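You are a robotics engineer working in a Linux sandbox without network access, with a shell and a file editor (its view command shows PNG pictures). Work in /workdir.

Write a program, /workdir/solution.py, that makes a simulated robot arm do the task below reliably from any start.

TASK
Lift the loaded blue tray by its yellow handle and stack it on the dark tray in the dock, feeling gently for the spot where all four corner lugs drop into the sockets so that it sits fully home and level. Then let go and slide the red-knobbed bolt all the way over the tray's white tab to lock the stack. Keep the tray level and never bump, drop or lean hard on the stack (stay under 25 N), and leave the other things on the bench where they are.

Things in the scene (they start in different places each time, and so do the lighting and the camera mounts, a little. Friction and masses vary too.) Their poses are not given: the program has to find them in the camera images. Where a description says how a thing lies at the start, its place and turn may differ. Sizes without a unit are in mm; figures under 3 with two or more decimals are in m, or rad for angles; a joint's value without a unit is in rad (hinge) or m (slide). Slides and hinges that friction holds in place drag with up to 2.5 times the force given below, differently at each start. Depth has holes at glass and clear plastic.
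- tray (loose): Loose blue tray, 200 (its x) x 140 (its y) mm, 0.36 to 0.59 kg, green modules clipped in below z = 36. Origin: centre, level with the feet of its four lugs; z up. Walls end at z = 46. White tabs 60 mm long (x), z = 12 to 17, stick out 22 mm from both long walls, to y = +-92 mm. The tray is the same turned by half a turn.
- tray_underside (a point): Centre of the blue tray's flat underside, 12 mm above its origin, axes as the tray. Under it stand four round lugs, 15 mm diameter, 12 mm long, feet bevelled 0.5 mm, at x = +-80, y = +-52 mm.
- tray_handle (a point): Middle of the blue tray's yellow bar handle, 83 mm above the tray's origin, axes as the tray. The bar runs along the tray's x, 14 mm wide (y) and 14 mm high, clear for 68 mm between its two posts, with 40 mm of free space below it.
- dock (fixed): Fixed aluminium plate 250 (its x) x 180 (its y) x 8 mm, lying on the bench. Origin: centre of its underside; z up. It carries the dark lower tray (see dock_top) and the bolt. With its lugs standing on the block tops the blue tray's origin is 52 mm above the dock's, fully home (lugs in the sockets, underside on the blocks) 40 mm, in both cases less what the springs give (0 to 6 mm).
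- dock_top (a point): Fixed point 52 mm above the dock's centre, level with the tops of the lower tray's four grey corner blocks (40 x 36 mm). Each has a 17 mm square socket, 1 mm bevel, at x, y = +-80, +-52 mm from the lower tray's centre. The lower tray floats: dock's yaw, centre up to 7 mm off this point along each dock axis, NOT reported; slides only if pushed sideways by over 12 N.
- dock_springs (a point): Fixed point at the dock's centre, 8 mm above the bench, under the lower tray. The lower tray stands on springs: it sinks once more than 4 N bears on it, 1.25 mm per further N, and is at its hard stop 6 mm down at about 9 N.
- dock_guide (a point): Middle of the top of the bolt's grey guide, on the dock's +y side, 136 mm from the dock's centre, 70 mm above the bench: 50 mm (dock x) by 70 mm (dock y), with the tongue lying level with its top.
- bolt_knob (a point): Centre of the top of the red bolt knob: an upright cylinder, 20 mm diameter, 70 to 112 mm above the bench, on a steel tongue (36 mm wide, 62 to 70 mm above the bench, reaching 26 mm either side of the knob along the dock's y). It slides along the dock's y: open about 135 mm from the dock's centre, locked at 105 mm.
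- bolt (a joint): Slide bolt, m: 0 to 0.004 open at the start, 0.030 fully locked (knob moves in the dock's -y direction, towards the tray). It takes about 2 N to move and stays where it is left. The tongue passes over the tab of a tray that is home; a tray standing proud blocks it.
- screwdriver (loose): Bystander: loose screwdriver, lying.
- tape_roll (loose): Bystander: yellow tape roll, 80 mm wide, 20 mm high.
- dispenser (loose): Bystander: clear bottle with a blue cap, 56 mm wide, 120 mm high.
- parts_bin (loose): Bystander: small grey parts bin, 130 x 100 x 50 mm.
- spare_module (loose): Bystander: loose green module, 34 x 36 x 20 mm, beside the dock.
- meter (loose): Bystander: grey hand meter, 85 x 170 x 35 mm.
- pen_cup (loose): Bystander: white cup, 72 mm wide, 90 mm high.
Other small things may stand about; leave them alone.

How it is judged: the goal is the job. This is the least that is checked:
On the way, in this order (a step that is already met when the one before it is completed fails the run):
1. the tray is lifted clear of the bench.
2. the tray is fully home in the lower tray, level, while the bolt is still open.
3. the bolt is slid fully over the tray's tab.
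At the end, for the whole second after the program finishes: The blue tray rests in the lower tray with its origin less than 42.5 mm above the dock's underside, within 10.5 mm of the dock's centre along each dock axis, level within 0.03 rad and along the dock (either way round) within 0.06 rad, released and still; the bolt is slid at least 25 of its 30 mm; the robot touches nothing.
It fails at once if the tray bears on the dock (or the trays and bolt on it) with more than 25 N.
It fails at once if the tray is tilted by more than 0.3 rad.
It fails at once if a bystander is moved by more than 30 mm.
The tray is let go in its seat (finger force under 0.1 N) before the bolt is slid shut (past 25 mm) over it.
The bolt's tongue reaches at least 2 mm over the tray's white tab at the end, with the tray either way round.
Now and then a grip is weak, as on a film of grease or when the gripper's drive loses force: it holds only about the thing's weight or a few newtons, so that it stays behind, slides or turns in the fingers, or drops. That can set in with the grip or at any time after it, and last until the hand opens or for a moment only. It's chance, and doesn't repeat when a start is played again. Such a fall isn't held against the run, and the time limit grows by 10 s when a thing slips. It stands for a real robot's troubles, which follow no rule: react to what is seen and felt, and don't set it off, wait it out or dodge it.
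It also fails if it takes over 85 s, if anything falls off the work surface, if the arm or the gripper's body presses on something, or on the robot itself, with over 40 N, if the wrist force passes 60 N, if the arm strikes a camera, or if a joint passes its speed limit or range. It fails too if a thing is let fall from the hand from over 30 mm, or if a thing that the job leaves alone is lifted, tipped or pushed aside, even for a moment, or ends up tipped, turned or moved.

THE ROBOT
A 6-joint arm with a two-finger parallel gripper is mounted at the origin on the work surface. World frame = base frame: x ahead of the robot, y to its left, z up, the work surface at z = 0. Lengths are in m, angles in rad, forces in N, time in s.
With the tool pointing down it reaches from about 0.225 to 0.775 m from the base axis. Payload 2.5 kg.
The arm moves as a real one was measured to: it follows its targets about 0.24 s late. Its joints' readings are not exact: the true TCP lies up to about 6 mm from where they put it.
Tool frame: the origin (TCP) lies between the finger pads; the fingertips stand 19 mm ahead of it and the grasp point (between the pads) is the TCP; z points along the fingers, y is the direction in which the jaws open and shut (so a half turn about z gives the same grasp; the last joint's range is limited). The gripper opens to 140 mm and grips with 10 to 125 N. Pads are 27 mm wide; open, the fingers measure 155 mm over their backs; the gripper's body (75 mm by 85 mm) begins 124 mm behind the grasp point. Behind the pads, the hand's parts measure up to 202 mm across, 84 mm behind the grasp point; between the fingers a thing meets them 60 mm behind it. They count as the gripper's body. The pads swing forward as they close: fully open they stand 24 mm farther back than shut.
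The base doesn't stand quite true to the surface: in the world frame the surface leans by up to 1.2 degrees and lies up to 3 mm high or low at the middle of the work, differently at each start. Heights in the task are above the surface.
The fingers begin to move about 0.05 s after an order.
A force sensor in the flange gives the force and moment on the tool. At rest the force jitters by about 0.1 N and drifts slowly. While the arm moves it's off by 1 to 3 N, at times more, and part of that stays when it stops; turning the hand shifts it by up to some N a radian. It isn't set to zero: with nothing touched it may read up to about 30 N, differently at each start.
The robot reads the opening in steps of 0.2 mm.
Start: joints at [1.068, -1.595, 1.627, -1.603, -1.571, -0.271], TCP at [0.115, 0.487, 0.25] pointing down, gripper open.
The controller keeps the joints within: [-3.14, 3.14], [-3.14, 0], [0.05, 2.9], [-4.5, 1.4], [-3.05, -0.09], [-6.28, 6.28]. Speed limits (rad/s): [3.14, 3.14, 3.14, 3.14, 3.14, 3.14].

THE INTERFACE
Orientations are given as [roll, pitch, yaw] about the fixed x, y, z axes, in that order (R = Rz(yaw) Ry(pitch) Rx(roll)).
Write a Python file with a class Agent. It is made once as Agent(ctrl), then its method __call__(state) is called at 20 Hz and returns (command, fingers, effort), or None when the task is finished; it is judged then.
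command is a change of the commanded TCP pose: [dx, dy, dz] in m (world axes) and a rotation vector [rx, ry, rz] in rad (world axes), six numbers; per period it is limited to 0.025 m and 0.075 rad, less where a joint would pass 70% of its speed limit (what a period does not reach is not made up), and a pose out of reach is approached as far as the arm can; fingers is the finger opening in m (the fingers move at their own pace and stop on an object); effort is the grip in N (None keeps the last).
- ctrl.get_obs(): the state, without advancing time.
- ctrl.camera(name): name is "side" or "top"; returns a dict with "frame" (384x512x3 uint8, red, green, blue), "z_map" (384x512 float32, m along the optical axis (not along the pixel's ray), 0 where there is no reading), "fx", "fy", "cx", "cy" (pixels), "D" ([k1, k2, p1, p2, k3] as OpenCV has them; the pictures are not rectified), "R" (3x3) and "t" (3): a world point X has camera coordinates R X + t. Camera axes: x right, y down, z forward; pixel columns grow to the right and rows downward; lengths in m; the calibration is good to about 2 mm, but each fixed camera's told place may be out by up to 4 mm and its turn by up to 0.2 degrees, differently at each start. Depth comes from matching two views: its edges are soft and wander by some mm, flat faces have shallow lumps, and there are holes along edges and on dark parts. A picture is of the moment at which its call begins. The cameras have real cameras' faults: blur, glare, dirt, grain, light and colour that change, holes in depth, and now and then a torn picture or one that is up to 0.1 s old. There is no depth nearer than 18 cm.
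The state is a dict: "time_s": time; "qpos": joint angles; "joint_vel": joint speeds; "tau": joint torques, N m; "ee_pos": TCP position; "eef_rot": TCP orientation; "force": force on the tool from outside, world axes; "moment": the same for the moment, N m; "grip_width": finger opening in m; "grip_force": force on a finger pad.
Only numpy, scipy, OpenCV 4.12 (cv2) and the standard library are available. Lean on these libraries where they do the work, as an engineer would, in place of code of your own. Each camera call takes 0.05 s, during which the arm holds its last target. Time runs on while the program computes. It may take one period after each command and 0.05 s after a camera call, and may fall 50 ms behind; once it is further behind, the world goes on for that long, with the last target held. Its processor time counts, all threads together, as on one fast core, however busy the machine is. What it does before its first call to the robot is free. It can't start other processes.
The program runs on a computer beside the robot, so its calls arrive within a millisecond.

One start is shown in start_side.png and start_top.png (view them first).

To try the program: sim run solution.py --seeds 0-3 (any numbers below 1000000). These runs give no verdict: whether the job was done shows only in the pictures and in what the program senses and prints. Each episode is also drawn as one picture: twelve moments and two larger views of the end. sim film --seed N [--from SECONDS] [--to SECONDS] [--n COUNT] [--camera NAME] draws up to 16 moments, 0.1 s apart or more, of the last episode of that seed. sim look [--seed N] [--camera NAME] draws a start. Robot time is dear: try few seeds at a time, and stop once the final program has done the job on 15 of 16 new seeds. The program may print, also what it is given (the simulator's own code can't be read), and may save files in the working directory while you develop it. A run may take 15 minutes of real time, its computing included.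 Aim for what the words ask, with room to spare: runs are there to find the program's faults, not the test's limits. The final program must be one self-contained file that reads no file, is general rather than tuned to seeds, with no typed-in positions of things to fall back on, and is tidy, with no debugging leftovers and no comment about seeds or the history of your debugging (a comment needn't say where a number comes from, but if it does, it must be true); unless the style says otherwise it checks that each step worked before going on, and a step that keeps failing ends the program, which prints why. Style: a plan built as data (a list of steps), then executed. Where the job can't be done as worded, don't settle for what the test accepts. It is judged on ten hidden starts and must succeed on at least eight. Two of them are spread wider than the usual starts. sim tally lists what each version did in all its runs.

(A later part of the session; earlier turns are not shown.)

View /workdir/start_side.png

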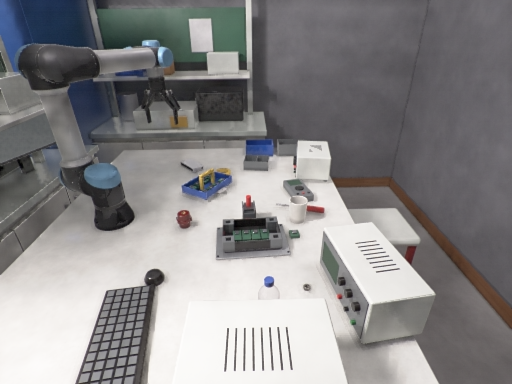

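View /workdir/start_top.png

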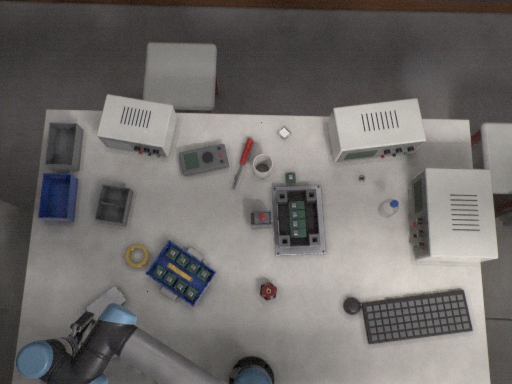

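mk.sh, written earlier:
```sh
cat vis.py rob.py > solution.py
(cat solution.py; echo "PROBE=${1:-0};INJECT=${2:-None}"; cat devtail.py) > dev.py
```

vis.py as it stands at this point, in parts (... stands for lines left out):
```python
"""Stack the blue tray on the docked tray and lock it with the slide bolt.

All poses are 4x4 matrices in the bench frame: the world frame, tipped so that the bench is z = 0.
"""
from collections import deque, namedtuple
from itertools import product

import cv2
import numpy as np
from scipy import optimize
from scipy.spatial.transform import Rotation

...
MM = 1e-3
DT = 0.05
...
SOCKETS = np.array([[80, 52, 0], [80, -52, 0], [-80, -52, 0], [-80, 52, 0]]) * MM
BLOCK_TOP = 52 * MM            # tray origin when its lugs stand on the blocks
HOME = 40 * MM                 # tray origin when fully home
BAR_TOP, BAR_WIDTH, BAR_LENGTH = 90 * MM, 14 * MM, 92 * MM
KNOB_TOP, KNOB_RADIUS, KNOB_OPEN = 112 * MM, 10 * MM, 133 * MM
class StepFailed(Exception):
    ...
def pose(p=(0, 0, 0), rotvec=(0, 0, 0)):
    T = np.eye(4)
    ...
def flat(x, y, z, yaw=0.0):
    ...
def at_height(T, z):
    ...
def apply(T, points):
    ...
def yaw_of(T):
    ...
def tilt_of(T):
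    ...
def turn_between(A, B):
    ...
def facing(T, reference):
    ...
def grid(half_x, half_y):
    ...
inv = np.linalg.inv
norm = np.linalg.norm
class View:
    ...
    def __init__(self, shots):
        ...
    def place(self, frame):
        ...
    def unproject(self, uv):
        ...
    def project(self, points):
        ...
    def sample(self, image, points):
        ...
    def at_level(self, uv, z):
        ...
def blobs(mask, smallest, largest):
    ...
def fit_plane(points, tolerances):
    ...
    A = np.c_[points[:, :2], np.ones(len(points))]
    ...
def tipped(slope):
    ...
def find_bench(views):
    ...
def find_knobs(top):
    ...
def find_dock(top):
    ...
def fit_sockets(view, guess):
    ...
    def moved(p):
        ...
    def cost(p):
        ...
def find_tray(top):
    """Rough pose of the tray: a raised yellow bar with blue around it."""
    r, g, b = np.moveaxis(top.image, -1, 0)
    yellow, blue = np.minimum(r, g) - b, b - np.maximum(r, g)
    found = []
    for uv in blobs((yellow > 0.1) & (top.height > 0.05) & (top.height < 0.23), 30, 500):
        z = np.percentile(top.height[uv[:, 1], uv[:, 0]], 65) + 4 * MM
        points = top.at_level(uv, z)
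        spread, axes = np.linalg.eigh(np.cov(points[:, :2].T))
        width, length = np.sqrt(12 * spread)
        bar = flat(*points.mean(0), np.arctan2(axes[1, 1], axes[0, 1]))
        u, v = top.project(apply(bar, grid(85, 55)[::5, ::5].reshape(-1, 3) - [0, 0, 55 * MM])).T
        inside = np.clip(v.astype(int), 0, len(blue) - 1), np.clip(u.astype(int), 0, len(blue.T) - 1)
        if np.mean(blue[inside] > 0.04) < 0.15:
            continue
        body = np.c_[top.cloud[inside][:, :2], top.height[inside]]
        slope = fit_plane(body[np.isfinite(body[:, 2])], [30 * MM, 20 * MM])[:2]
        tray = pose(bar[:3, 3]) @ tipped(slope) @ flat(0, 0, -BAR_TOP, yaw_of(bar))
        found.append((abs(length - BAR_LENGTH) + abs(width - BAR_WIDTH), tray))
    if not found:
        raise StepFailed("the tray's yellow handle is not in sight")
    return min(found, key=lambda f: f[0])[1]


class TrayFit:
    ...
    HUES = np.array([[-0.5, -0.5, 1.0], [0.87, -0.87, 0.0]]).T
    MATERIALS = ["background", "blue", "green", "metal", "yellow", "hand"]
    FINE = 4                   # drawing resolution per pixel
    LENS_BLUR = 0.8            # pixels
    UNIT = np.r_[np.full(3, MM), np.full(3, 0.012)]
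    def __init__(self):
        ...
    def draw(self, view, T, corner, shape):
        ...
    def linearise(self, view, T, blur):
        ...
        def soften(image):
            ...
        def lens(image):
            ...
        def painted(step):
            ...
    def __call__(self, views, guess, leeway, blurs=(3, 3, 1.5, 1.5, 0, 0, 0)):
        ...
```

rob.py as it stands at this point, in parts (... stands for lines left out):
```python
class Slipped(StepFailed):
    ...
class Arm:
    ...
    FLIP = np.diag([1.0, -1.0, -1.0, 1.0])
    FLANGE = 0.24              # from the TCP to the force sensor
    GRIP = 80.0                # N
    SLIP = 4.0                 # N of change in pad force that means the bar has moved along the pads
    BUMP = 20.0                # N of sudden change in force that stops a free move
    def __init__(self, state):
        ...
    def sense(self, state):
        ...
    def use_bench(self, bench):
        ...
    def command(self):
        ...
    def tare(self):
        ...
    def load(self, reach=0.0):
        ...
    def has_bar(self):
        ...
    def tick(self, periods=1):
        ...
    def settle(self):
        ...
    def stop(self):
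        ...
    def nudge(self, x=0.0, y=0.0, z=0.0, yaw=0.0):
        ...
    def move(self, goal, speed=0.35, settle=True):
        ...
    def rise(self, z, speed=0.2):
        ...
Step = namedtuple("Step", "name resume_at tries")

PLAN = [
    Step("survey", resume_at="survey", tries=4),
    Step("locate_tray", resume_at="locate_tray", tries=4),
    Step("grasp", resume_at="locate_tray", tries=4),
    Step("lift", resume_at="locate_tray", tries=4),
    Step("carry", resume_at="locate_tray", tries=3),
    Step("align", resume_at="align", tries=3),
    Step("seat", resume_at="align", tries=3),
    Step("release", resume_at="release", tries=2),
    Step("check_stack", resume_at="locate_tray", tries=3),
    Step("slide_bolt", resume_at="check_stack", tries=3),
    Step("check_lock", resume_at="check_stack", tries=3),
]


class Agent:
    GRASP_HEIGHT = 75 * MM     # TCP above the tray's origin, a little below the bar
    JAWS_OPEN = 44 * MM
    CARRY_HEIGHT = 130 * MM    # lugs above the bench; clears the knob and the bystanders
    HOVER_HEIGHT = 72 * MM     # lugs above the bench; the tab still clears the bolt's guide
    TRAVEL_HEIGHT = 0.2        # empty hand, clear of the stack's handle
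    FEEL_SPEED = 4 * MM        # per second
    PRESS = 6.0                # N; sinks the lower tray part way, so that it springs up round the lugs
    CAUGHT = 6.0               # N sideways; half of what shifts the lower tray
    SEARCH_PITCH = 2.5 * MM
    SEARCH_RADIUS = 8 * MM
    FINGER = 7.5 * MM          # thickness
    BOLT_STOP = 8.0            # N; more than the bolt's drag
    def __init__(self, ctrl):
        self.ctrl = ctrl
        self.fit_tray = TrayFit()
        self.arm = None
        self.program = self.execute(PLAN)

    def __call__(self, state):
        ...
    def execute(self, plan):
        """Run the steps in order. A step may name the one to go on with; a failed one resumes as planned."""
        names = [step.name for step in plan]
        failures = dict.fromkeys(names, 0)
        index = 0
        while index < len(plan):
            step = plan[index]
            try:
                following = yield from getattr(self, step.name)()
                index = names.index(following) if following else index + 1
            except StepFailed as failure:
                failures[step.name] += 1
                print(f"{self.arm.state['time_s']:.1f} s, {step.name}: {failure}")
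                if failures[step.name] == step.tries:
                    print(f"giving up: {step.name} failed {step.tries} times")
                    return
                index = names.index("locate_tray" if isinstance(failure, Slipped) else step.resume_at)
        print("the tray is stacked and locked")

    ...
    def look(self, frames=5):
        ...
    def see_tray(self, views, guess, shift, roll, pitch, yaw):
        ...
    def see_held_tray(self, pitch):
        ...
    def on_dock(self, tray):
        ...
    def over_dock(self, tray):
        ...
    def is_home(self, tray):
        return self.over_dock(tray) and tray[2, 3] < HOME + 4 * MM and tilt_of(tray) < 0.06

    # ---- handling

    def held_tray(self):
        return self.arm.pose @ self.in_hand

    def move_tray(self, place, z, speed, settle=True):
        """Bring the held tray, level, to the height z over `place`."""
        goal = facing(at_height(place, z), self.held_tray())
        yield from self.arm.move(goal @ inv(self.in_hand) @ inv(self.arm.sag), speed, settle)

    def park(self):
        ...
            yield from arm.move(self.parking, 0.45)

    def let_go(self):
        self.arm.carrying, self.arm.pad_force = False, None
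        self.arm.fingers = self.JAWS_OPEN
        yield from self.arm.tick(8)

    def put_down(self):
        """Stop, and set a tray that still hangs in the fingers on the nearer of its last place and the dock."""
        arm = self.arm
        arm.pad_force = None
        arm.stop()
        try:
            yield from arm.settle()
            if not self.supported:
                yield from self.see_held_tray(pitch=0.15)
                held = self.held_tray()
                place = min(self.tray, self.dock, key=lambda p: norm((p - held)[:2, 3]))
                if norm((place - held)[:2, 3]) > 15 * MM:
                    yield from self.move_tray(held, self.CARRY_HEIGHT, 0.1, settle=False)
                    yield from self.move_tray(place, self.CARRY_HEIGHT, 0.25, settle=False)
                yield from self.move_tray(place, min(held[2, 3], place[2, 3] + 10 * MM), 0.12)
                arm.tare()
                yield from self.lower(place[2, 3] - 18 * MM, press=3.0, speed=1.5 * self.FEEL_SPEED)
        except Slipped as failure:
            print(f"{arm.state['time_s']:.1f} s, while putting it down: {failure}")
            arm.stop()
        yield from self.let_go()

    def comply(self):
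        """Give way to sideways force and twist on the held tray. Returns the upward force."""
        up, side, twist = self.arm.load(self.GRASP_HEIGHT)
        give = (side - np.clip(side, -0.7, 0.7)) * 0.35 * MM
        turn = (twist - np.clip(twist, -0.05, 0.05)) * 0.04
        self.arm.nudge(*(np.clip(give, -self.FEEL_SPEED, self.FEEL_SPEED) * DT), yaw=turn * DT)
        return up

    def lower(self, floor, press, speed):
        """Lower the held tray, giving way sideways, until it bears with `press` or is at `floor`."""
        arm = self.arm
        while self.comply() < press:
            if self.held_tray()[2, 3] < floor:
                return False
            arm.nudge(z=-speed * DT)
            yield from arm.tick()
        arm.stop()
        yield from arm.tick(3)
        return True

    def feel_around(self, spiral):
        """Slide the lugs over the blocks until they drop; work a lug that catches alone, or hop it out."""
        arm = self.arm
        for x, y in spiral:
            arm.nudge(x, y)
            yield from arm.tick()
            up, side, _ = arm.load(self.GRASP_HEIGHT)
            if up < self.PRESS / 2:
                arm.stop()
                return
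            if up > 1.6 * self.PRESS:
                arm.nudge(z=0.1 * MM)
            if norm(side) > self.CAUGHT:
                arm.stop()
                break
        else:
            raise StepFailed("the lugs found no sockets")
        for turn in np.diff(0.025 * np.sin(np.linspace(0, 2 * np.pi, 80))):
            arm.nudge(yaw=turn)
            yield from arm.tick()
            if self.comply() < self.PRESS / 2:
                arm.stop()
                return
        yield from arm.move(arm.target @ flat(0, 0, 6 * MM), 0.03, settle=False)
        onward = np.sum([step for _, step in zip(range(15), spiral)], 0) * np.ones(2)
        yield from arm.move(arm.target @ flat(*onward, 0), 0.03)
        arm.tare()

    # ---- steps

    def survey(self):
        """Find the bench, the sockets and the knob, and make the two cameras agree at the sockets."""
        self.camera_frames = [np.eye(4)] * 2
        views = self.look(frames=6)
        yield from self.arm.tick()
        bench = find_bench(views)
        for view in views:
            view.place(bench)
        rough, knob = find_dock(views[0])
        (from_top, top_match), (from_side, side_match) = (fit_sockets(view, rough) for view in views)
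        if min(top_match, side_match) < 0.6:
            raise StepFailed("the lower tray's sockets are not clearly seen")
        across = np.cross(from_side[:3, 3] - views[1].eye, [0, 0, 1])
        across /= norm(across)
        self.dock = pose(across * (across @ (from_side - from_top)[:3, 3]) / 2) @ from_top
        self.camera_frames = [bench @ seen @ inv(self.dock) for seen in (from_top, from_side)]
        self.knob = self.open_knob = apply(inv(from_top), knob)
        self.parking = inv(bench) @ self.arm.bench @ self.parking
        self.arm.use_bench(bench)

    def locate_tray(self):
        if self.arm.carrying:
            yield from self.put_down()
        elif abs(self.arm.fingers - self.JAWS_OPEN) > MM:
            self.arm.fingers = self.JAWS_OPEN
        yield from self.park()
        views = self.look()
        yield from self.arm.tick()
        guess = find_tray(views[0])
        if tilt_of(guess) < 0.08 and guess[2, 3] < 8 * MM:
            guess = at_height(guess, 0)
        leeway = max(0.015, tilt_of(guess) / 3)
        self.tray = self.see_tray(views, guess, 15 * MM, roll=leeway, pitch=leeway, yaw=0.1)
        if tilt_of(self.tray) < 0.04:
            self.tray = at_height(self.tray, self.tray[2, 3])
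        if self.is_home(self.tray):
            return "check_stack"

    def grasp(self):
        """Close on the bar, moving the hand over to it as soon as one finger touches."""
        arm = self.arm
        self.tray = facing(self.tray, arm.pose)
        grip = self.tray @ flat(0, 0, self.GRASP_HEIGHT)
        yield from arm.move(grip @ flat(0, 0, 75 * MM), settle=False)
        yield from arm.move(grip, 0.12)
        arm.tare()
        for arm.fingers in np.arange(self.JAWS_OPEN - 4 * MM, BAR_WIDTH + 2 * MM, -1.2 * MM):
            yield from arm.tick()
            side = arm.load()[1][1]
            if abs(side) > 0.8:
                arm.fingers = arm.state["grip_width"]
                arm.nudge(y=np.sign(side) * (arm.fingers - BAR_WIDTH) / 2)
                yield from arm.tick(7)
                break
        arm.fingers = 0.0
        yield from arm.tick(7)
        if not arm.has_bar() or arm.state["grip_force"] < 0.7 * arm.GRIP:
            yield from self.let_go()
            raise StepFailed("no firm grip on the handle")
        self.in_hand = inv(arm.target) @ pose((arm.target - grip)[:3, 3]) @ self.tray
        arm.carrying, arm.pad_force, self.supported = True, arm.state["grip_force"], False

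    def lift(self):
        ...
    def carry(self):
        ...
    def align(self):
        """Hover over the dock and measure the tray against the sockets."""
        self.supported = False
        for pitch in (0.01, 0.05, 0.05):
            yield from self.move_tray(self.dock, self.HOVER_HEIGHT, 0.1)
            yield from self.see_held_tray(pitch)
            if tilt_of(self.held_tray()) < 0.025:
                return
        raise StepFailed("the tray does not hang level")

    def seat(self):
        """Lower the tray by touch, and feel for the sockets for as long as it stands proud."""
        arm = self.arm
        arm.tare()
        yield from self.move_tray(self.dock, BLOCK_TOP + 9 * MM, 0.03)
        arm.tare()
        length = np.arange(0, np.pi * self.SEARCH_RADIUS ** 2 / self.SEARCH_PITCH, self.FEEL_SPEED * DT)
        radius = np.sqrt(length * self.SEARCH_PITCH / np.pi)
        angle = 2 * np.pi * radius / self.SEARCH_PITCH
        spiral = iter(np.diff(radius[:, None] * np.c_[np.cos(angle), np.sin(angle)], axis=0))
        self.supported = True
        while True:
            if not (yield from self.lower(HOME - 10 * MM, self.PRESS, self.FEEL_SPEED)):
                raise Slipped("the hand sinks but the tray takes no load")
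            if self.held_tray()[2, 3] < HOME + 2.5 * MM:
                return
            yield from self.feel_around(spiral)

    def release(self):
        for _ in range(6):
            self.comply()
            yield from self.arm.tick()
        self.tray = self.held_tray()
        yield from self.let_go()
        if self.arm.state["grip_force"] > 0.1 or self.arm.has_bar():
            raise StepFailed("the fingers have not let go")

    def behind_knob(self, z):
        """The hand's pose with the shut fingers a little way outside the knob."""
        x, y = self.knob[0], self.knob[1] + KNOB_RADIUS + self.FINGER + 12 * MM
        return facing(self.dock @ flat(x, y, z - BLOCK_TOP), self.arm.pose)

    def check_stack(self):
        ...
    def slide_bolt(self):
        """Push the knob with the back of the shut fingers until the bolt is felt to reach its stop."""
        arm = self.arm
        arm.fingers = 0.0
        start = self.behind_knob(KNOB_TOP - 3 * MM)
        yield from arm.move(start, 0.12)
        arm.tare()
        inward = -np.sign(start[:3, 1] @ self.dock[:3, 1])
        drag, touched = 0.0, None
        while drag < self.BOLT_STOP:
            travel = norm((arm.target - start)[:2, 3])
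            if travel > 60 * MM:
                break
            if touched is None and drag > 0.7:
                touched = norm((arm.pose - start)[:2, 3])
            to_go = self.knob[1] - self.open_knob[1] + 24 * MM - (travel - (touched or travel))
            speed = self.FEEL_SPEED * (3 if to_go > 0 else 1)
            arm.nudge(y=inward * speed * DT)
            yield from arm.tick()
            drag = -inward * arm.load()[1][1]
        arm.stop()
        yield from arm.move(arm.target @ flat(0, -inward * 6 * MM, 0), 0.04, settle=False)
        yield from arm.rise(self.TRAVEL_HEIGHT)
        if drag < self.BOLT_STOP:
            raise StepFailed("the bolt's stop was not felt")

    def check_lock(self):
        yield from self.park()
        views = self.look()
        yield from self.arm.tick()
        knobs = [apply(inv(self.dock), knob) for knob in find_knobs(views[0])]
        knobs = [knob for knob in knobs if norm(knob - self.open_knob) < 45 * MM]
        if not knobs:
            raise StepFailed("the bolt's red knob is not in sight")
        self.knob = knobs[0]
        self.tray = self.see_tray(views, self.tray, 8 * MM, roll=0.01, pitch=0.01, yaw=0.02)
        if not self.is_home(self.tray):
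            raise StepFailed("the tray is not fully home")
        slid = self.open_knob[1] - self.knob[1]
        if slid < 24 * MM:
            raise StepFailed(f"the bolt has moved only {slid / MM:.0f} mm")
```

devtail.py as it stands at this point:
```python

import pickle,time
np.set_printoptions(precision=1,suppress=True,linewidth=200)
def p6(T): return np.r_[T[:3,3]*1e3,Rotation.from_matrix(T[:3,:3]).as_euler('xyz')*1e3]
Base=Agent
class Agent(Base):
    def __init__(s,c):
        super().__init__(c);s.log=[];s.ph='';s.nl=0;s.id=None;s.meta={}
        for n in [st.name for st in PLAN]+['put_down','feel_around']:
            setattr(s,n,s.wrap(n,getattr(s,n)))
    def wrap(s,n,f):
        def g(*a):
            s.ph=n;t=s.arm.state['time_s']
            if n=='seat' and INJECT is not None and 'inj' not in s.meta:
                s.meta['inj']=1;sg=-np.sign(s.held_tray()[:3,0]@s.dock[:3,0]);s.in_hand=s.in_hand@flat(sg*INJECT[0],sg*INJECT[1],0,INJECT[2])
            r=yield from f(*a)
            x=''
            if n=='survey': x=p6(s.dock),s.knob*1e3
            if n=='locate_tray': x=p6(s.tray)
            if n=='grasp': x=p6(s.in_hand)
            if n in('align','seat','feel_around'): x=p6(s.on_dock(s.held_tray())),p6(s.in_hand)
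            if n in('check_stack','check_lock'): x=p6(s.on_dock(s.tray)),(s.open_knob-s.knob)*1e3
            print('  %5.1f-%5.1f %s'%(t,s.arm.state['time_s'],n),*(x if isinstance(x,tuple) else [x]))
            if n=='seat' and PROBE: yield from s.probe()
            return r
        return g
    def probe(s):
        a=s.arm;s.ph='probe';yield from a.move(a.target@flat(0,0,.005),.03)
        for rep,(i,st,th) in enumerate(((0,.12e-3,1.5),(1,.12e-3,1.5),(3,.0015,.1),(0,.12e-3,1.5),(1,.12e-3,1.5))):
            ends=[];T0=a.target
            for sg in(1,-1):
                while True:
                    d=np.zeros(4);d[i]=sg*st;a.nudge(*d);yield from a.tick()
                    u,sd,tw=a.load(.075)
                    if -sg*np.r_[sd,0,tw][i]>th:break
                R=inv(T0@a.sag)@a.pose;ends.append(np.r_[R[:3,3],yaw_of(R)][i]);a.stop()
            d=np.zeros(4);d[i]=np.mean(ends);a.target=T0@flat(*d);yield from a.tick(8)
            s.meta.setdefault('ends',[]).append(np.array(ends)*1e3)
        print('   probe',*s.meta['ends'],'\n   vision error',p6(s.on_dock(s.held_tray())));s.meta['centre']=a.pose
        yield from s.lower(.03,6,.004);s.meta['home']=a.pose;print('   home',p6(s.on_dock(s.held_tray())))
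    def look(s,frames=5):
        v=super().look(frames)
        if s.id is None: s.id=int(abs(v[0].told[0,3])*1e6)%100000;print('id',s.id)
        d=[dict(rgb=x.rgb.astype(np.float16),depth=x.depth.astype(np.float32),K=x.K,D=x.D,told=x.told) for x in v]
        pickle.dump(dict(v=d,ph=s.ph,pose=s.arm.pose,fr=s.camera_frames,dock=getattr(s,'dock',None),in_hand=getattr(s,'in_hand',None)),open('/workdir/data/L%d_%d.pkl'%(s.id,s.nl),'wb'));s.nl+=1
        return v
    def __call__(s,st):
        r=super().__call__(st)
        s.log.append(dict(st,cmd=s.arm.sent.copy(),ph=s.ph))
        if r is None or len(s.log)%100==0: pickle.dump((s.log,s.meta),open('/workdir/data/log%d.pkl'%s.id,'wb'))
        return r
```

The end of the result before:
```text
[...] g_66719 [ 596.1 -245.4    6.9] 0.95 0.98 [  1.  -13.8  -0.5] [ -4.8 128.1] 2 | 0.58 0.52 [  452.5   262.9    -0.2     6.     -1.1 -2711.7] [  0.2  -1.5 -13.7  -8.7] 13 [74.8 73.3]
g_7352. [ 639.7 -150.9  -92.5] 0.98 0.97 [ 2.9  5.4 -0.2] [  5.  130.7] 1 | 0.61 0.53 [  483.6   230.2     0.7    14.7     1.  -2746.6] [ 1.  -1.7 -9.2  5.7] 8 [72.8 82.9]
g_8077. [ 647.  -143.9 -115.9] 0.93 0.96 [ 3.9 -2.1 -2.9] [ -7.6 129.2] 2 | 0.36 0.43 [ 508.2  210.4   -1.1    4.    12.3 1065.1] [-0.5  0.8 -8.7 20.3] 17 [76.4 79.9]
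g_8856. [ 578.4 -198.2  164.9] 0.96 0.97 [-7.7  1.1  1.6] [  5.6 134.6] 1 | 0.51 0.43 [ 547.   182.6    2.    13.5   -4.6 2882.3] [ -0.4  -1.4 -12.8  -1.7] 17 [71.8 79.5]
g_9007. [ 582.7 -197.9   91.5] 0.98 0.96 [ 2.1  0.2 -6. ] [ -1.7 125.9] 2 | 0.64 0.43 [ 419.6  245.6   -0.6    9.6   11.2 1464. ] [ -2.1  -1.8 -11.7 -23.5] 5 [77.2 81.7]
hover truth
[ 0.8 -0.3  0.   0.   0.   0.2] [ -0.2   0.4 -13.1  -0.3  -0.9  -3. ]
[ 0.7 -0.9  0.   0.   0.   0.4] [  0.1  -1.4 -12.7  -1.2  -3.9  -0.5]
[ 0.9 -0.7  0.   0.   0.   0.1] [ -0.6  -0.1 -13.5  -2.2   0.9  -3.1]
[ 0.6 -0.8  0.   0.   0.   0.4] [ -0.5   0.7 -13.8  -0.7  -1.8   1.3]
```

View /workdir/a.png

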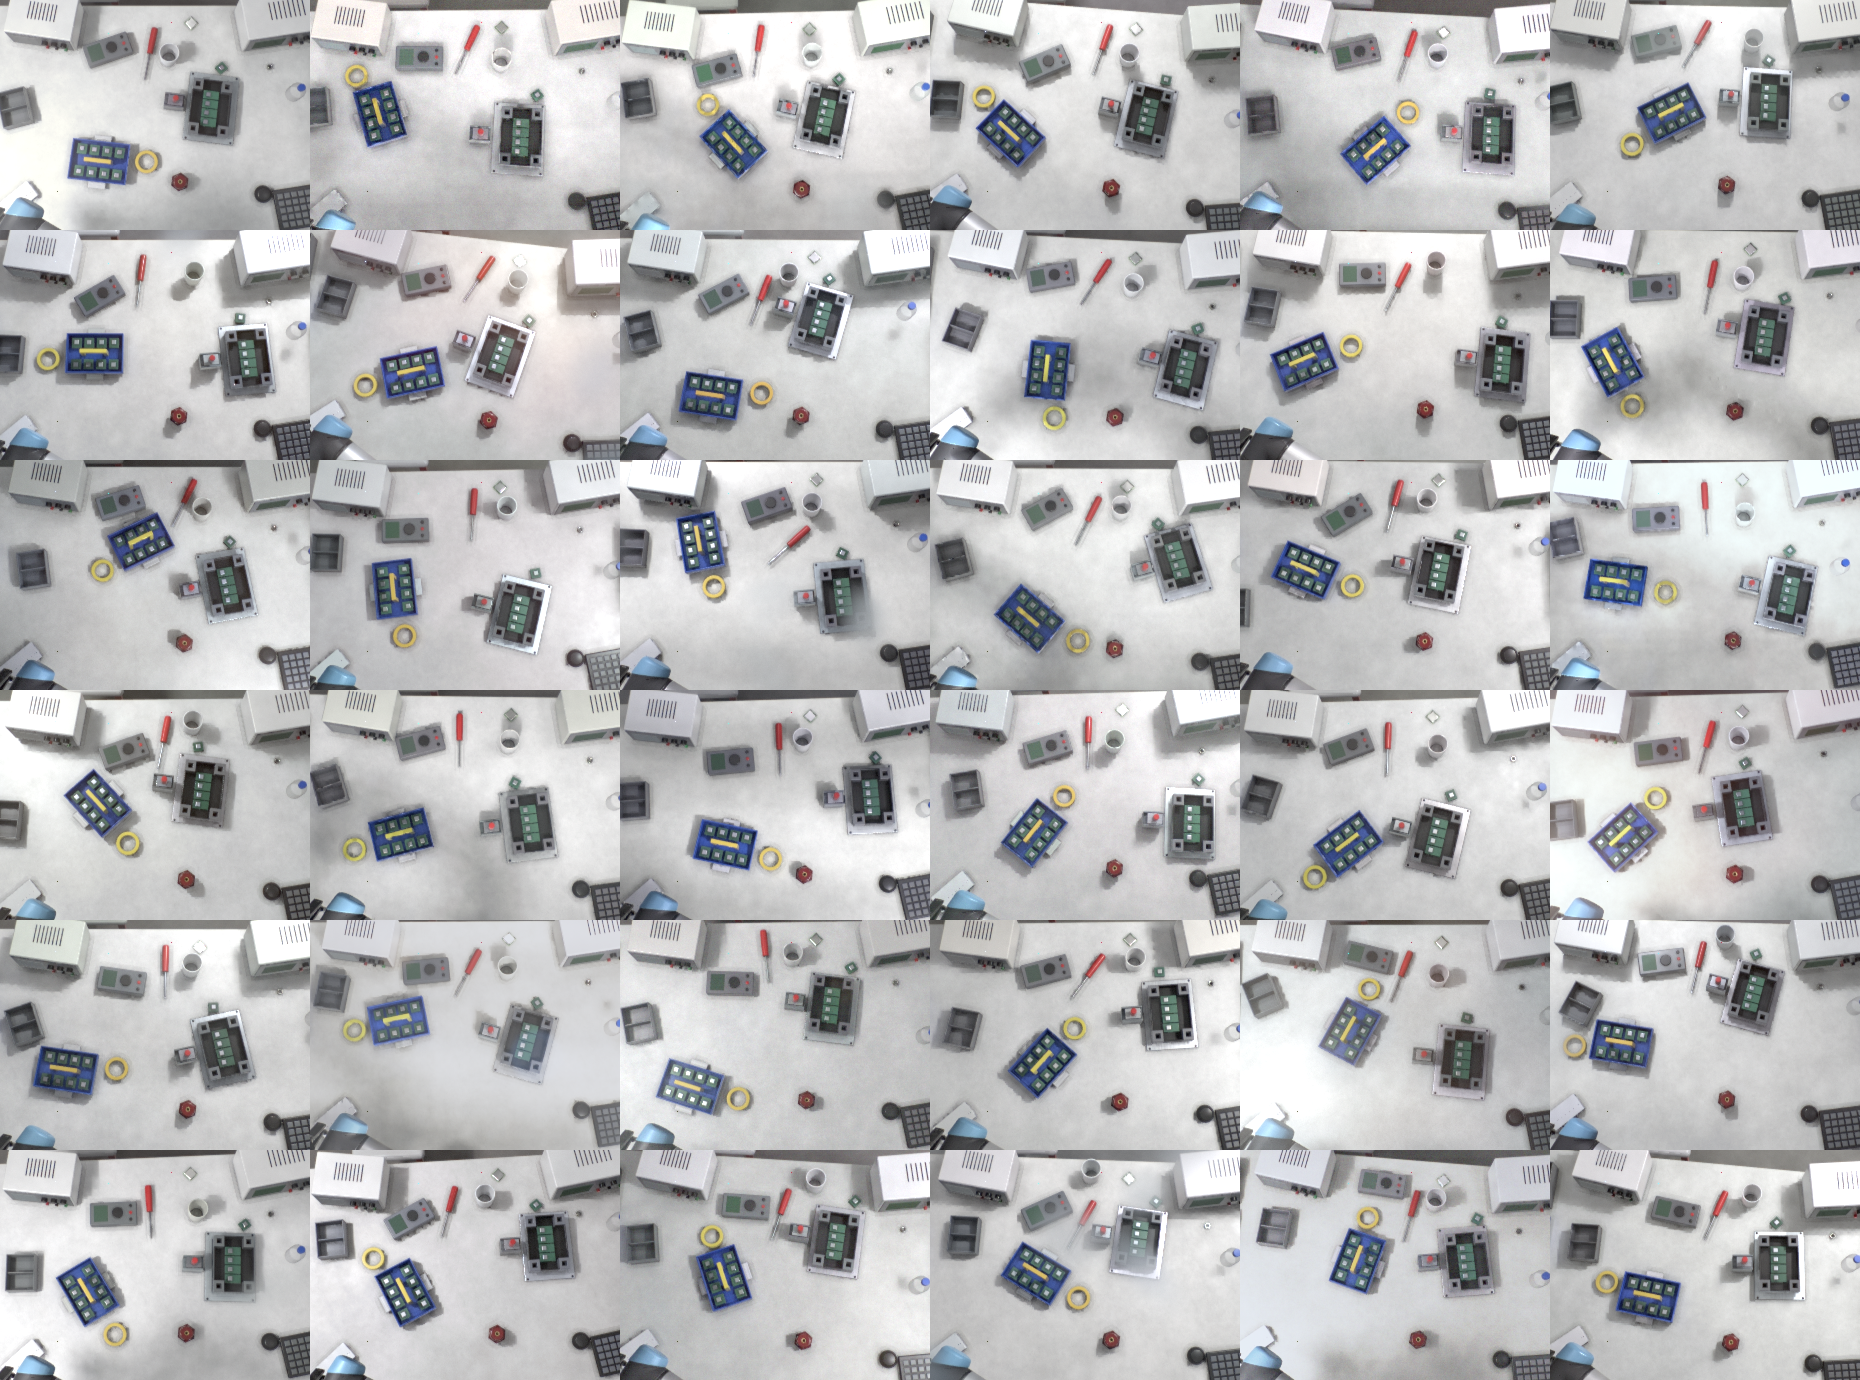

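```bash
cd /workdir; cat > sub.py <<'E'
def sub(f,pairs):
    s=open(f).read()
    for a,b in pairs:
        if isinstance(a,tuple):
            i=s.index(a[0]);j=s.index(a[1],i);s=s[:i]+b+s[j:]
        else:
            assert s.count(a)==1,(a,s.count(a));s=s.replace(a,b)
    open(f,'w').write(s)
E
python3 - <<'E'
from sub import sub
sub('vis.py',[("65) + 4 * MM","65) + 14 * MM    # soft depth flattens the thin bar")])
sub('rob.py',[
('''    Step("align", resume_at="align", tries=3),
    Step("seat", resume_at="align", tries=3),
''','''    Step("recheck_sockets", resume_at="recheck_sockets", tries=2),
    Step("align", resume_at="align", tries=3),
    Step("seat", resume_at="recheck_sockets", tries=3),
'''),
('''        self.arm = None
''','''        self.arm = None
        self.disturbed = False         # something went wrong, so the lower tray may have been shifted
        self.supported = False         # the held tray bears on the dock
'''),
('''                failures[step.name] += 1
''','''                failures[step.name] += 1
                self.disturbed = True
'''),
(('    def put_down','    def comply'),'''    def put_down(self):
        """Set a tray that still hangs in the fingers on the nearer of its last place and the dock."""
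        arm = self.arm
        arm.pad_force = None
        try:
            yield from arm.settle()
            if not self.supported:
                yield from self.see_held_tray(pitch=0.15)
                held = self.held_tray()
                places = [self.dock] + ([self.tray] if tilt_of(self.tray) < 0.04 else [])
                place = min(places, key=lambda p: norm((p - held)[:2, 3]))
                if norm((place - held)[:2, 3]) > 20 * MM:
                    yield from self.move_tray(held, self.CARRY_HEIGHT, 0.1, settle=False)
                    yield from self.move_tray(place, self.CARRY_HEIGHT, 0.25, settle=False)
                    held = self.held_tray()
                if held[2, 3] > place[2, 3] + 10 * MM:
                    yield from self.move_tray(place, place[2, 3] + 10 * MM, 0.12)
                arm.tare()
                yield from self.lower(place[2, 3] - 16 * MM, press=3.5)
        except Slipped as failure:
            print(f"{arm.state['time_s']:.1f} s, while putting it down: {failure}")
        yield from self.let_go()

'''),
("* 0.35 * MM","* 0.6 * MM"),
("def lower(self, floor, press, speed)","def lower(self, floor, press)"),
("arm.nudge(z=-speed * DT)","arm.nudge(z=-self.FEEL_SPEED * DT)"),
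('''        arm.stop()
        yield from arm.tick(3)
        return True
''','''        arm.stop()
        arm.nudge(z=-0.4 * MM)
        yield from arm.tick(3)
        return True
'''),
(('    def feel_around','    # ---- steps'),'''    def spiral(self):
        """Search offsets from the expected seat, one per period."""
        length = np.arange(0, np.pi * self.SEARCH_RADIUS ** 2 / self.SEARCH_PITCH, self.FEEL_SPEED * DT)
        radius = np.sqrt(length * self.SEARCH_PITCH / np.pi)
        angle = 2 * np.pi * radius / self.SEARCH_PITCH
        return zip(radius * np.cos(angle), radius * np.sin(angle))

    def hop(self, place):
        """Lift the tray just off what it bears on and bring it over `place`."""
        z = self.held_tray()[2, 3] + 5 * MM
        yield from self.arm.move(self.arm.target @ flat(0, 0, 5 * MM), 0.04, settle=False)
        yield from self.move_tray(place, z, 0.03)
        self.arm.tare()

    def feel_around(self, centre, offsets):
        """Slide the lugs over the blocks until they drop; wriggle a lug that catches alone, or hop it on."""
        arm = self.arm
        for x, y in offsets:
            z = (arm.target @ arm.sag @ self.in_hand)[2, 3]
            arm.target = self.hand_for(centre @ flat(x, y, 0), z)
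            yield from arm.tick()
            up, side, _ = arm.load(self.GRASP_HEIGHT)
            if up < self.PRESS / 2:
                arm.stop()
                return
            if up > 1.6 * self.PRESS:
                arm.nudge(z=0.1 * MM)
            if norm(side) > self.CAUGHT:
                break
        else:
            raise StepFailed("the lugs found no sockets")
        arm.stop()
        arm.nudge(z=-0.8 * MM)
        for turn in np.diff(0.02 * np.sin(np.linspace(0, 2 * np.pi, 80))):
            arm.nudge(yaw=turn)
            yield from arm.tick()
            if self.comply() < self.PRESS / 2:
                arm.stop()
                return
        x, y = next(islice(offsets, 12, None), (x, y))
        yield from self.hop(centre @ flat(x, y, 0))

'''),
(('    def move_tray','    def park'),'''    def hand_for(self, place, z):
        """The arm's target that holds the tray level at the height z over `place`."""
        return facing(at_height(place, z), self.held_tray()) @ inv(self.in_hand) @ inv(self.arm.sag)

    def move_tray(self, place, z, speed, settle=True):
        yield from self.arm.move(self.hand_for(place, z), speed, settle)

'''),
('''        self.knob = self.open_knob = apply(inv(from_top), knob)
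''','''        self.knob = self.open_knob = apply(self.dock @ inv(from_top), knob)
'''),
('''        elif abs(self.arm.fingers - self.JAWS_OPEN) > MM:
            self.arm.fingers = self.JAWS_OPEN
''','''        self.arm.fingers = self.JAWS_OPEN
'''),
(('        self.in_hand = inv(arm.target) @ pose','    def align'),'''        self.in_hand = flat(0, 0, -self.GRASP_HEIGHT)
        self.tray = self.held_tray()
        arm.carrying, arm.pad_force, self.supported = True, arm.state["grip_force"], False

    def lift(self):
        yield from self.arm.move(flat(0, 0, 0) @ self.hand_for(self.tray, self.CARRY_HEIGHT), 0.16, settle=False)

    def carry(self):
        yield from self.move_tray(self.dock, self.CARRY_HEIGHT, 0.32, settle=False)

    def recheck_sockets(self):
        """After any trouble, look under the raised tray for where the lower tray is now."""
        if not self.disturbed:
            return
        self.supported = False
        yield from self.move_tray(self.held_tray(), self.CARRY_HEIGHT + 20 * MM, 0.12)
        seen, match = fit_sockets(self.look()[1], self.dock)
        yield from self.arm.tick()
        if match > 0.85 and norm((seen - self.dock)[:2, 3]) > 1.5 * MM:
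            self.dock = flat(*seen[:3, 3], yaw_of(self.dock))

'''.replace("self.arm.move(flat(0, 0, 0) @ self.hand_for(self.tray, self.CARRY_HEIGHT), 0.16","self.move_tray(self.tray, self.CARRY_HEIGHT, 0.16")),
('''        self.supported = False
        for pitch''','''        for pitch'''),
(('        length = np.arange(0, np.pi * self.SEARCH_RADIUS ** 2 / self.SEARCH_PITCH, self.FEEL_SPEED * DT)\n        radius = np.sqrt(length * self.SEARCH_PITCH / np.pi)\n        angle = 2 * np.pi * radius / self.SEARCH_PITCH\n        spiral','    def release'),'''        centre, offsets = self.dock, self.spiral()
        while True:
            self.supported = yield from self.lower(HOME - 10 * MM, self.PRESS)
            if not self.supported:
                raise Slipped("the hand sinks but the tray takes no load")
            z = self.held_tray()[2, 3]
            if z < HOME + 2.5 * MM:
                return
            near_guide = apply(inv(centre), self.open_knob)[1] < KNOB_OPEN
            if z > BLOCK_TOP + 1.5 * MM and near_guide:      # the tab has come down on the bolt's guide
                centre = centre @ flat(0, -2.5 * MM, 0)
                yield from self.hop(centre)
            else:
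                yield from self.feel_around(centre, offsets)

'''),
('''        x, y = self.knob[0], self.knob[1] + KNOB_RADIUS + self.FINGER + 12 * MM
        return facing(self.dock @ flat(x, y, z - BLOCK_TOP), self.arm.pose)
''','''        knob = flat(*self.knob[:2], z, yaw_of(self.dock))
        return facing(knob @ flat(0, KNOB_RADIUS + self.FINGER + 12 * MM, 0), self.arm.pose)
'''),
(('        drag, touched','        arm.stop()\n        yield from arm.move(arm.target @ flat(0, -inw'),'''        drag = 0.0
        while drag < self.BOLT_STOP and norm((arm.target - start)[:2, 3]) < 60 * MM:
            arm.nudge(y=inward * 2 * self.FEEL_SPEED * DT)
            yield from arm.tick()
            drag = -inward * arm.load()[1][1]
'''),
('''        knobs = [apply(inv(self.dock), knob) for knob in find_knobs(views[0])]
        knobs = [knob for knob in knobs if''','''        knobs = [knob for knob in find_knobs(views[0]) if'''),
('''        slid = self.open_knob[1] - self.knob[1]
        if slid < 24 * MM:''','''        slid = (self.open_knob - self.knob) @ self.dock[:3, 1]
        if slid < 24 * MM:'''),
])
sub('vis.py',[("import product","import islice, product")])
sub('devtail.py',[("x=p6(s.dock),s.knob*1e3","x=p6(s.dock),apply(inv(s.dock),s.knob)*1e3\n            if n=='recheck_sockets': x=p6(s.dock)"),
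("(s.open_knob-s.knob)*1e3","(s.open_knob-s.knob)@s.dock[:3,:3]*1e3"),("'feel_around']","'feel_around','hop']"),(".03,6,.004",".03,6"),
("        s.log.append(","""        if DROP and r is not None:
            ph,dt,n,w=DROP
            if s.ph==ph: s.meta.setdefault('t',st['time_s'])
            if st['time_s']>s.meta.get('t',1e9)+dt and s.meta.setdefault('n',0)<n:
                s.meta['n']+=1;r=(r[0],w,r[2])
        s.log.append(""")])
sub('mk.sh',[('INJECT=${2:-None}','INJECT=${2:-None};DROP=${3:-None}')])
E
sh mk.sh 0 "(.001,.005,0)"; sim run dev.py --seeds 0; sh mk.sh 0 "(.003,-.003,.015)"; sim run dev.py --seeds 5
sh mk.sh 0 None "('carry',.75,4,.03)"; sim run dev.py --seeds 6; sh mk.sh 0 None "('carry',1.3,4,.03)"; sim run dev.py --seeds 7
```

```text
seed 0: ran (40.71 s, 1.76 s of it while the program computed)
  peaks (forces smoothed over 0.04 s; joint_speed as a share of its limit): {'wrist_N': 9.27, 'joint_speed': 0.65}
  printed:
    id 15497
        0.0-  0.7 survey [ 438.6 -138.4   52.     0.     0.  -289.8] [ -1.3 126.   56. ]
        0.7-  1.3 locate_tray [ 559.3  208.4    1.1    0.     0.  2587.8]
        1.3-  7.1 grasp [  0.   0. -75.   0.   0.   0.]
        7.1-  8.4 lift 
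        8.4- 10.3 carry 
       10.3- 10.3 recheck_sockets [ 438.6 -138.4   52.     0.     0.  -289.8]
       10.3- 12.6 align [-2.6 -1.3 19.   1.2  3.9 -5.8] [  2.2   1.5 -75.4  -0.7  -2.7  -5.8]
       15.3- 16.3 hop 
       19.6- 20.7 feel_around [-0.8 -3.9 -2.7  0.  -0.5  0.1] [  3.2   6.5 -75.4  -0.7  -2.7  -5.8]
       12.6- 24.0 seat [ -0.5  -4.2 -14.2  -0.1  -1.3   0.3] [  3.2   6.5 -75.4  -0.7  -2.7  -5.8]
       24.0- 24.7 release 
       24.7- 27.3 check_stack [ -0.4   0.1 -13.1  -2.   -3.   -7.7] [0. 0. 0.]
       27.3- 35.1 slide_bolt 
       35.1- 38.7 check_lock [ -0.1   0.6 -13.2  -1.5  -2.3  -8.2] [ 0.  26.8  0. ]
    the tray is stacked and locked
seed 0 drawn, picture: /workdir/pics/film_51_0.png
1 run
seed 5: ran (41.1 s, 1.45 s of it while the program computed)
  peaks (forces smoothed over 0.04 s; joint_speed as a share of its limit): {'wrist_N': 9.2, 'joint_speed': 0.62}
  printed:
    id 21083
        0.0-  0.7 survey [ 547.8 -159.8   52.     0.     0.  -130.5] [  5.4 125.   56. ]
        0.7-  1.4 locate_tray [ 361.6  227.2    0.4    0.     0.  1451.6]
        1.4-  6.2 grasp [  0.   0. -75.   0.   0.   0.]
        6.2-  7.5 lift 
        7.5-  9.9 carry 
        9.9-  9.9 recheck_sockets [ 547.8 -159.8   52.     0.     0.  -130.5]
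        9.9- 12.1 align [-6.9 -1.4 17.7 -0.2  7.  -9.5] [  6.5   1.5 -76.7   0.6  -6.   -9.5]
       16.5- 20.9 feel_around [-2.7  1.2 -2.8  0.4 -1.4  0.1] [  9.5  -1.5 -76.7   0.5  -6.    5.5]
       12.1- 24.3 seat [ -2.4   2.2 -14.9   0.1  -2.9   5.1] [  9.5  -1.5 -76.7   0.5  -6.    5.5]
       24.3- 25.0 release 
       25.0- 27.7 check_stack [ -0.6  -1.  -11.7 -10.6   4.8  -2.9] [0. 0. 0.]
       27.7- 35.6 slide_bolt 
       35.6- 39.4 check_lock [ -0.4  -0.7 -12.3 -13.5   1.6  -9.1] [ 0.1 27.1  0. ]
    the tray is stacked and locked
seed 5 drawn, picture: /workdir/pics/film_52_5.png
1 run
seed 6: ran (49.69 s, 2.04 s of it while the program computed)
  peaks (forces smoothed over 0.04 s; joint_speed as a share of its limit): {'wrist_N': 9.57, 'joint_speed': 0.36}
  printed:
    id 23865
        0.0-  0.7 survey [ 469.1 -157.2   52.     0.     0.   -73.6] [ -2.7 140.5  56. ]
        0.7-  1.5 locate_tray [  553.2   329.4     1.1     0.      0.  -2846.2]
        1.5-  7.0 grasp [  0.   0. -75.   0.   0.   0.]
        7.0-  8.2 lift 
    9.2 s, carry: the tray has left the fingers
    9.2 s, while putting it down: the tray has left the fingers
        9.2-  9.6 put_down 
        9.2- 12.6 locate_tray [  525.3   255.1    -0.2     0.      0.  -2943.8]
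       12.6- 18.3 grasp [  0.   0. -75.   0.   0.   0.]
       18.3- 19.6 lift 
       19.6- 21.7 carry 
       21.7- 23.1 recheck_sockets [ 469.1 -157.2   52.     0.     0.   -73.6]
       23.1- 25.9 align [-1.4 -3.4 21.1  0.4 -2.3 -9.7] [ -1.1  -3.5 -73.3  -0.1  -3.1  -9.7]
       25.9- 33.1 seat [  0.2  -0.  -14.2  -0.5  -1.1   0.1] [ -1.1  -3.5 -73.3  -0.1  -3.1  -9.7]
       33.1- 33.8 release 
       33.8- 36.7 check_stack [ -0.    1.6 -12.   -1.8   2.2  -3.4] [0. 0. 0.]
       36.7- 44.8 slide_bolt 
       44.8- 48.1 check_lock [ -0.    1.3 -11.7  -0.3   2.4  -1.4] [ 0.3 29.6  0. ]
    the tray is stacked and locked
seed 6 drawn, picture: /workdir/pics/film_53_6.png
1 run
seed 7: ran (48.56 s, 1.76 s of it while the program computed)
  peaks (forces smoothed over 0.04 s; joint_speed as a share of its limit): {'wrist_N': 10.4, 'joint_speed': 0.35}
  printed:
    id 3732
        0.0-  0.7 survey [ 549.6 -161.1   52.     0.     0.  -163.8] [ -6.  134.1  56. ]
        0.7-  1.4 locate_tray [447.7 307.2   0.2   0.    0.  921.5]
        1.4-  6.3 grasp [  0.   0. -75.   0.   0.   0.]
        6.3-  7.6 lift 
    9.0 s, carry: the tray has left the fingers
    9.1 s, while putting it down: the tray has left the fingers
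        9.0-  9.5 put_down 
        9.0- 12.8 locate_tray [  476.8    63.8     0.3     0.      0.  -2668.5]
       12.8- 18.6 grasp [  0.   0. -75.   0.   0.   0.]
       18.6- 19.9 lift 
       19.9- 21.1 carry 
       21.1- 22.5 recheck_sockets [ 549.6 -161.1   52.     0.     0.  -163.8]
       22.5- 25.1 align [ 1.1 -3.4 18.4  0.1  5.7 -4.1] [  1.4  -3.5 -76.   -0.2   4.9  -4.1]
       25.1- 32.2 seat [  0.3  -0.  -14.2  -0.3  -1.    0.1] [  1.4  -3.5 -76.   -0.2   4.9  -4.1]
       32.2- 32.9 release 
       32.9- 35.6 check_stack [ -0.5   0.4 -11.1  -2.    7.7  -5.8] [0. 0. 0.]
       35.6- 43.5 slide_bolt 
       43.5- 47.0 check_lock [ -0.6   0.6 -11.6  -1.3   7.   -5.8] [-0.3 28.4  0. ]
    the tray is stacked and locked
seed 7 drawn, picture: /workdir/pics/film_54_7.png
1 run
```

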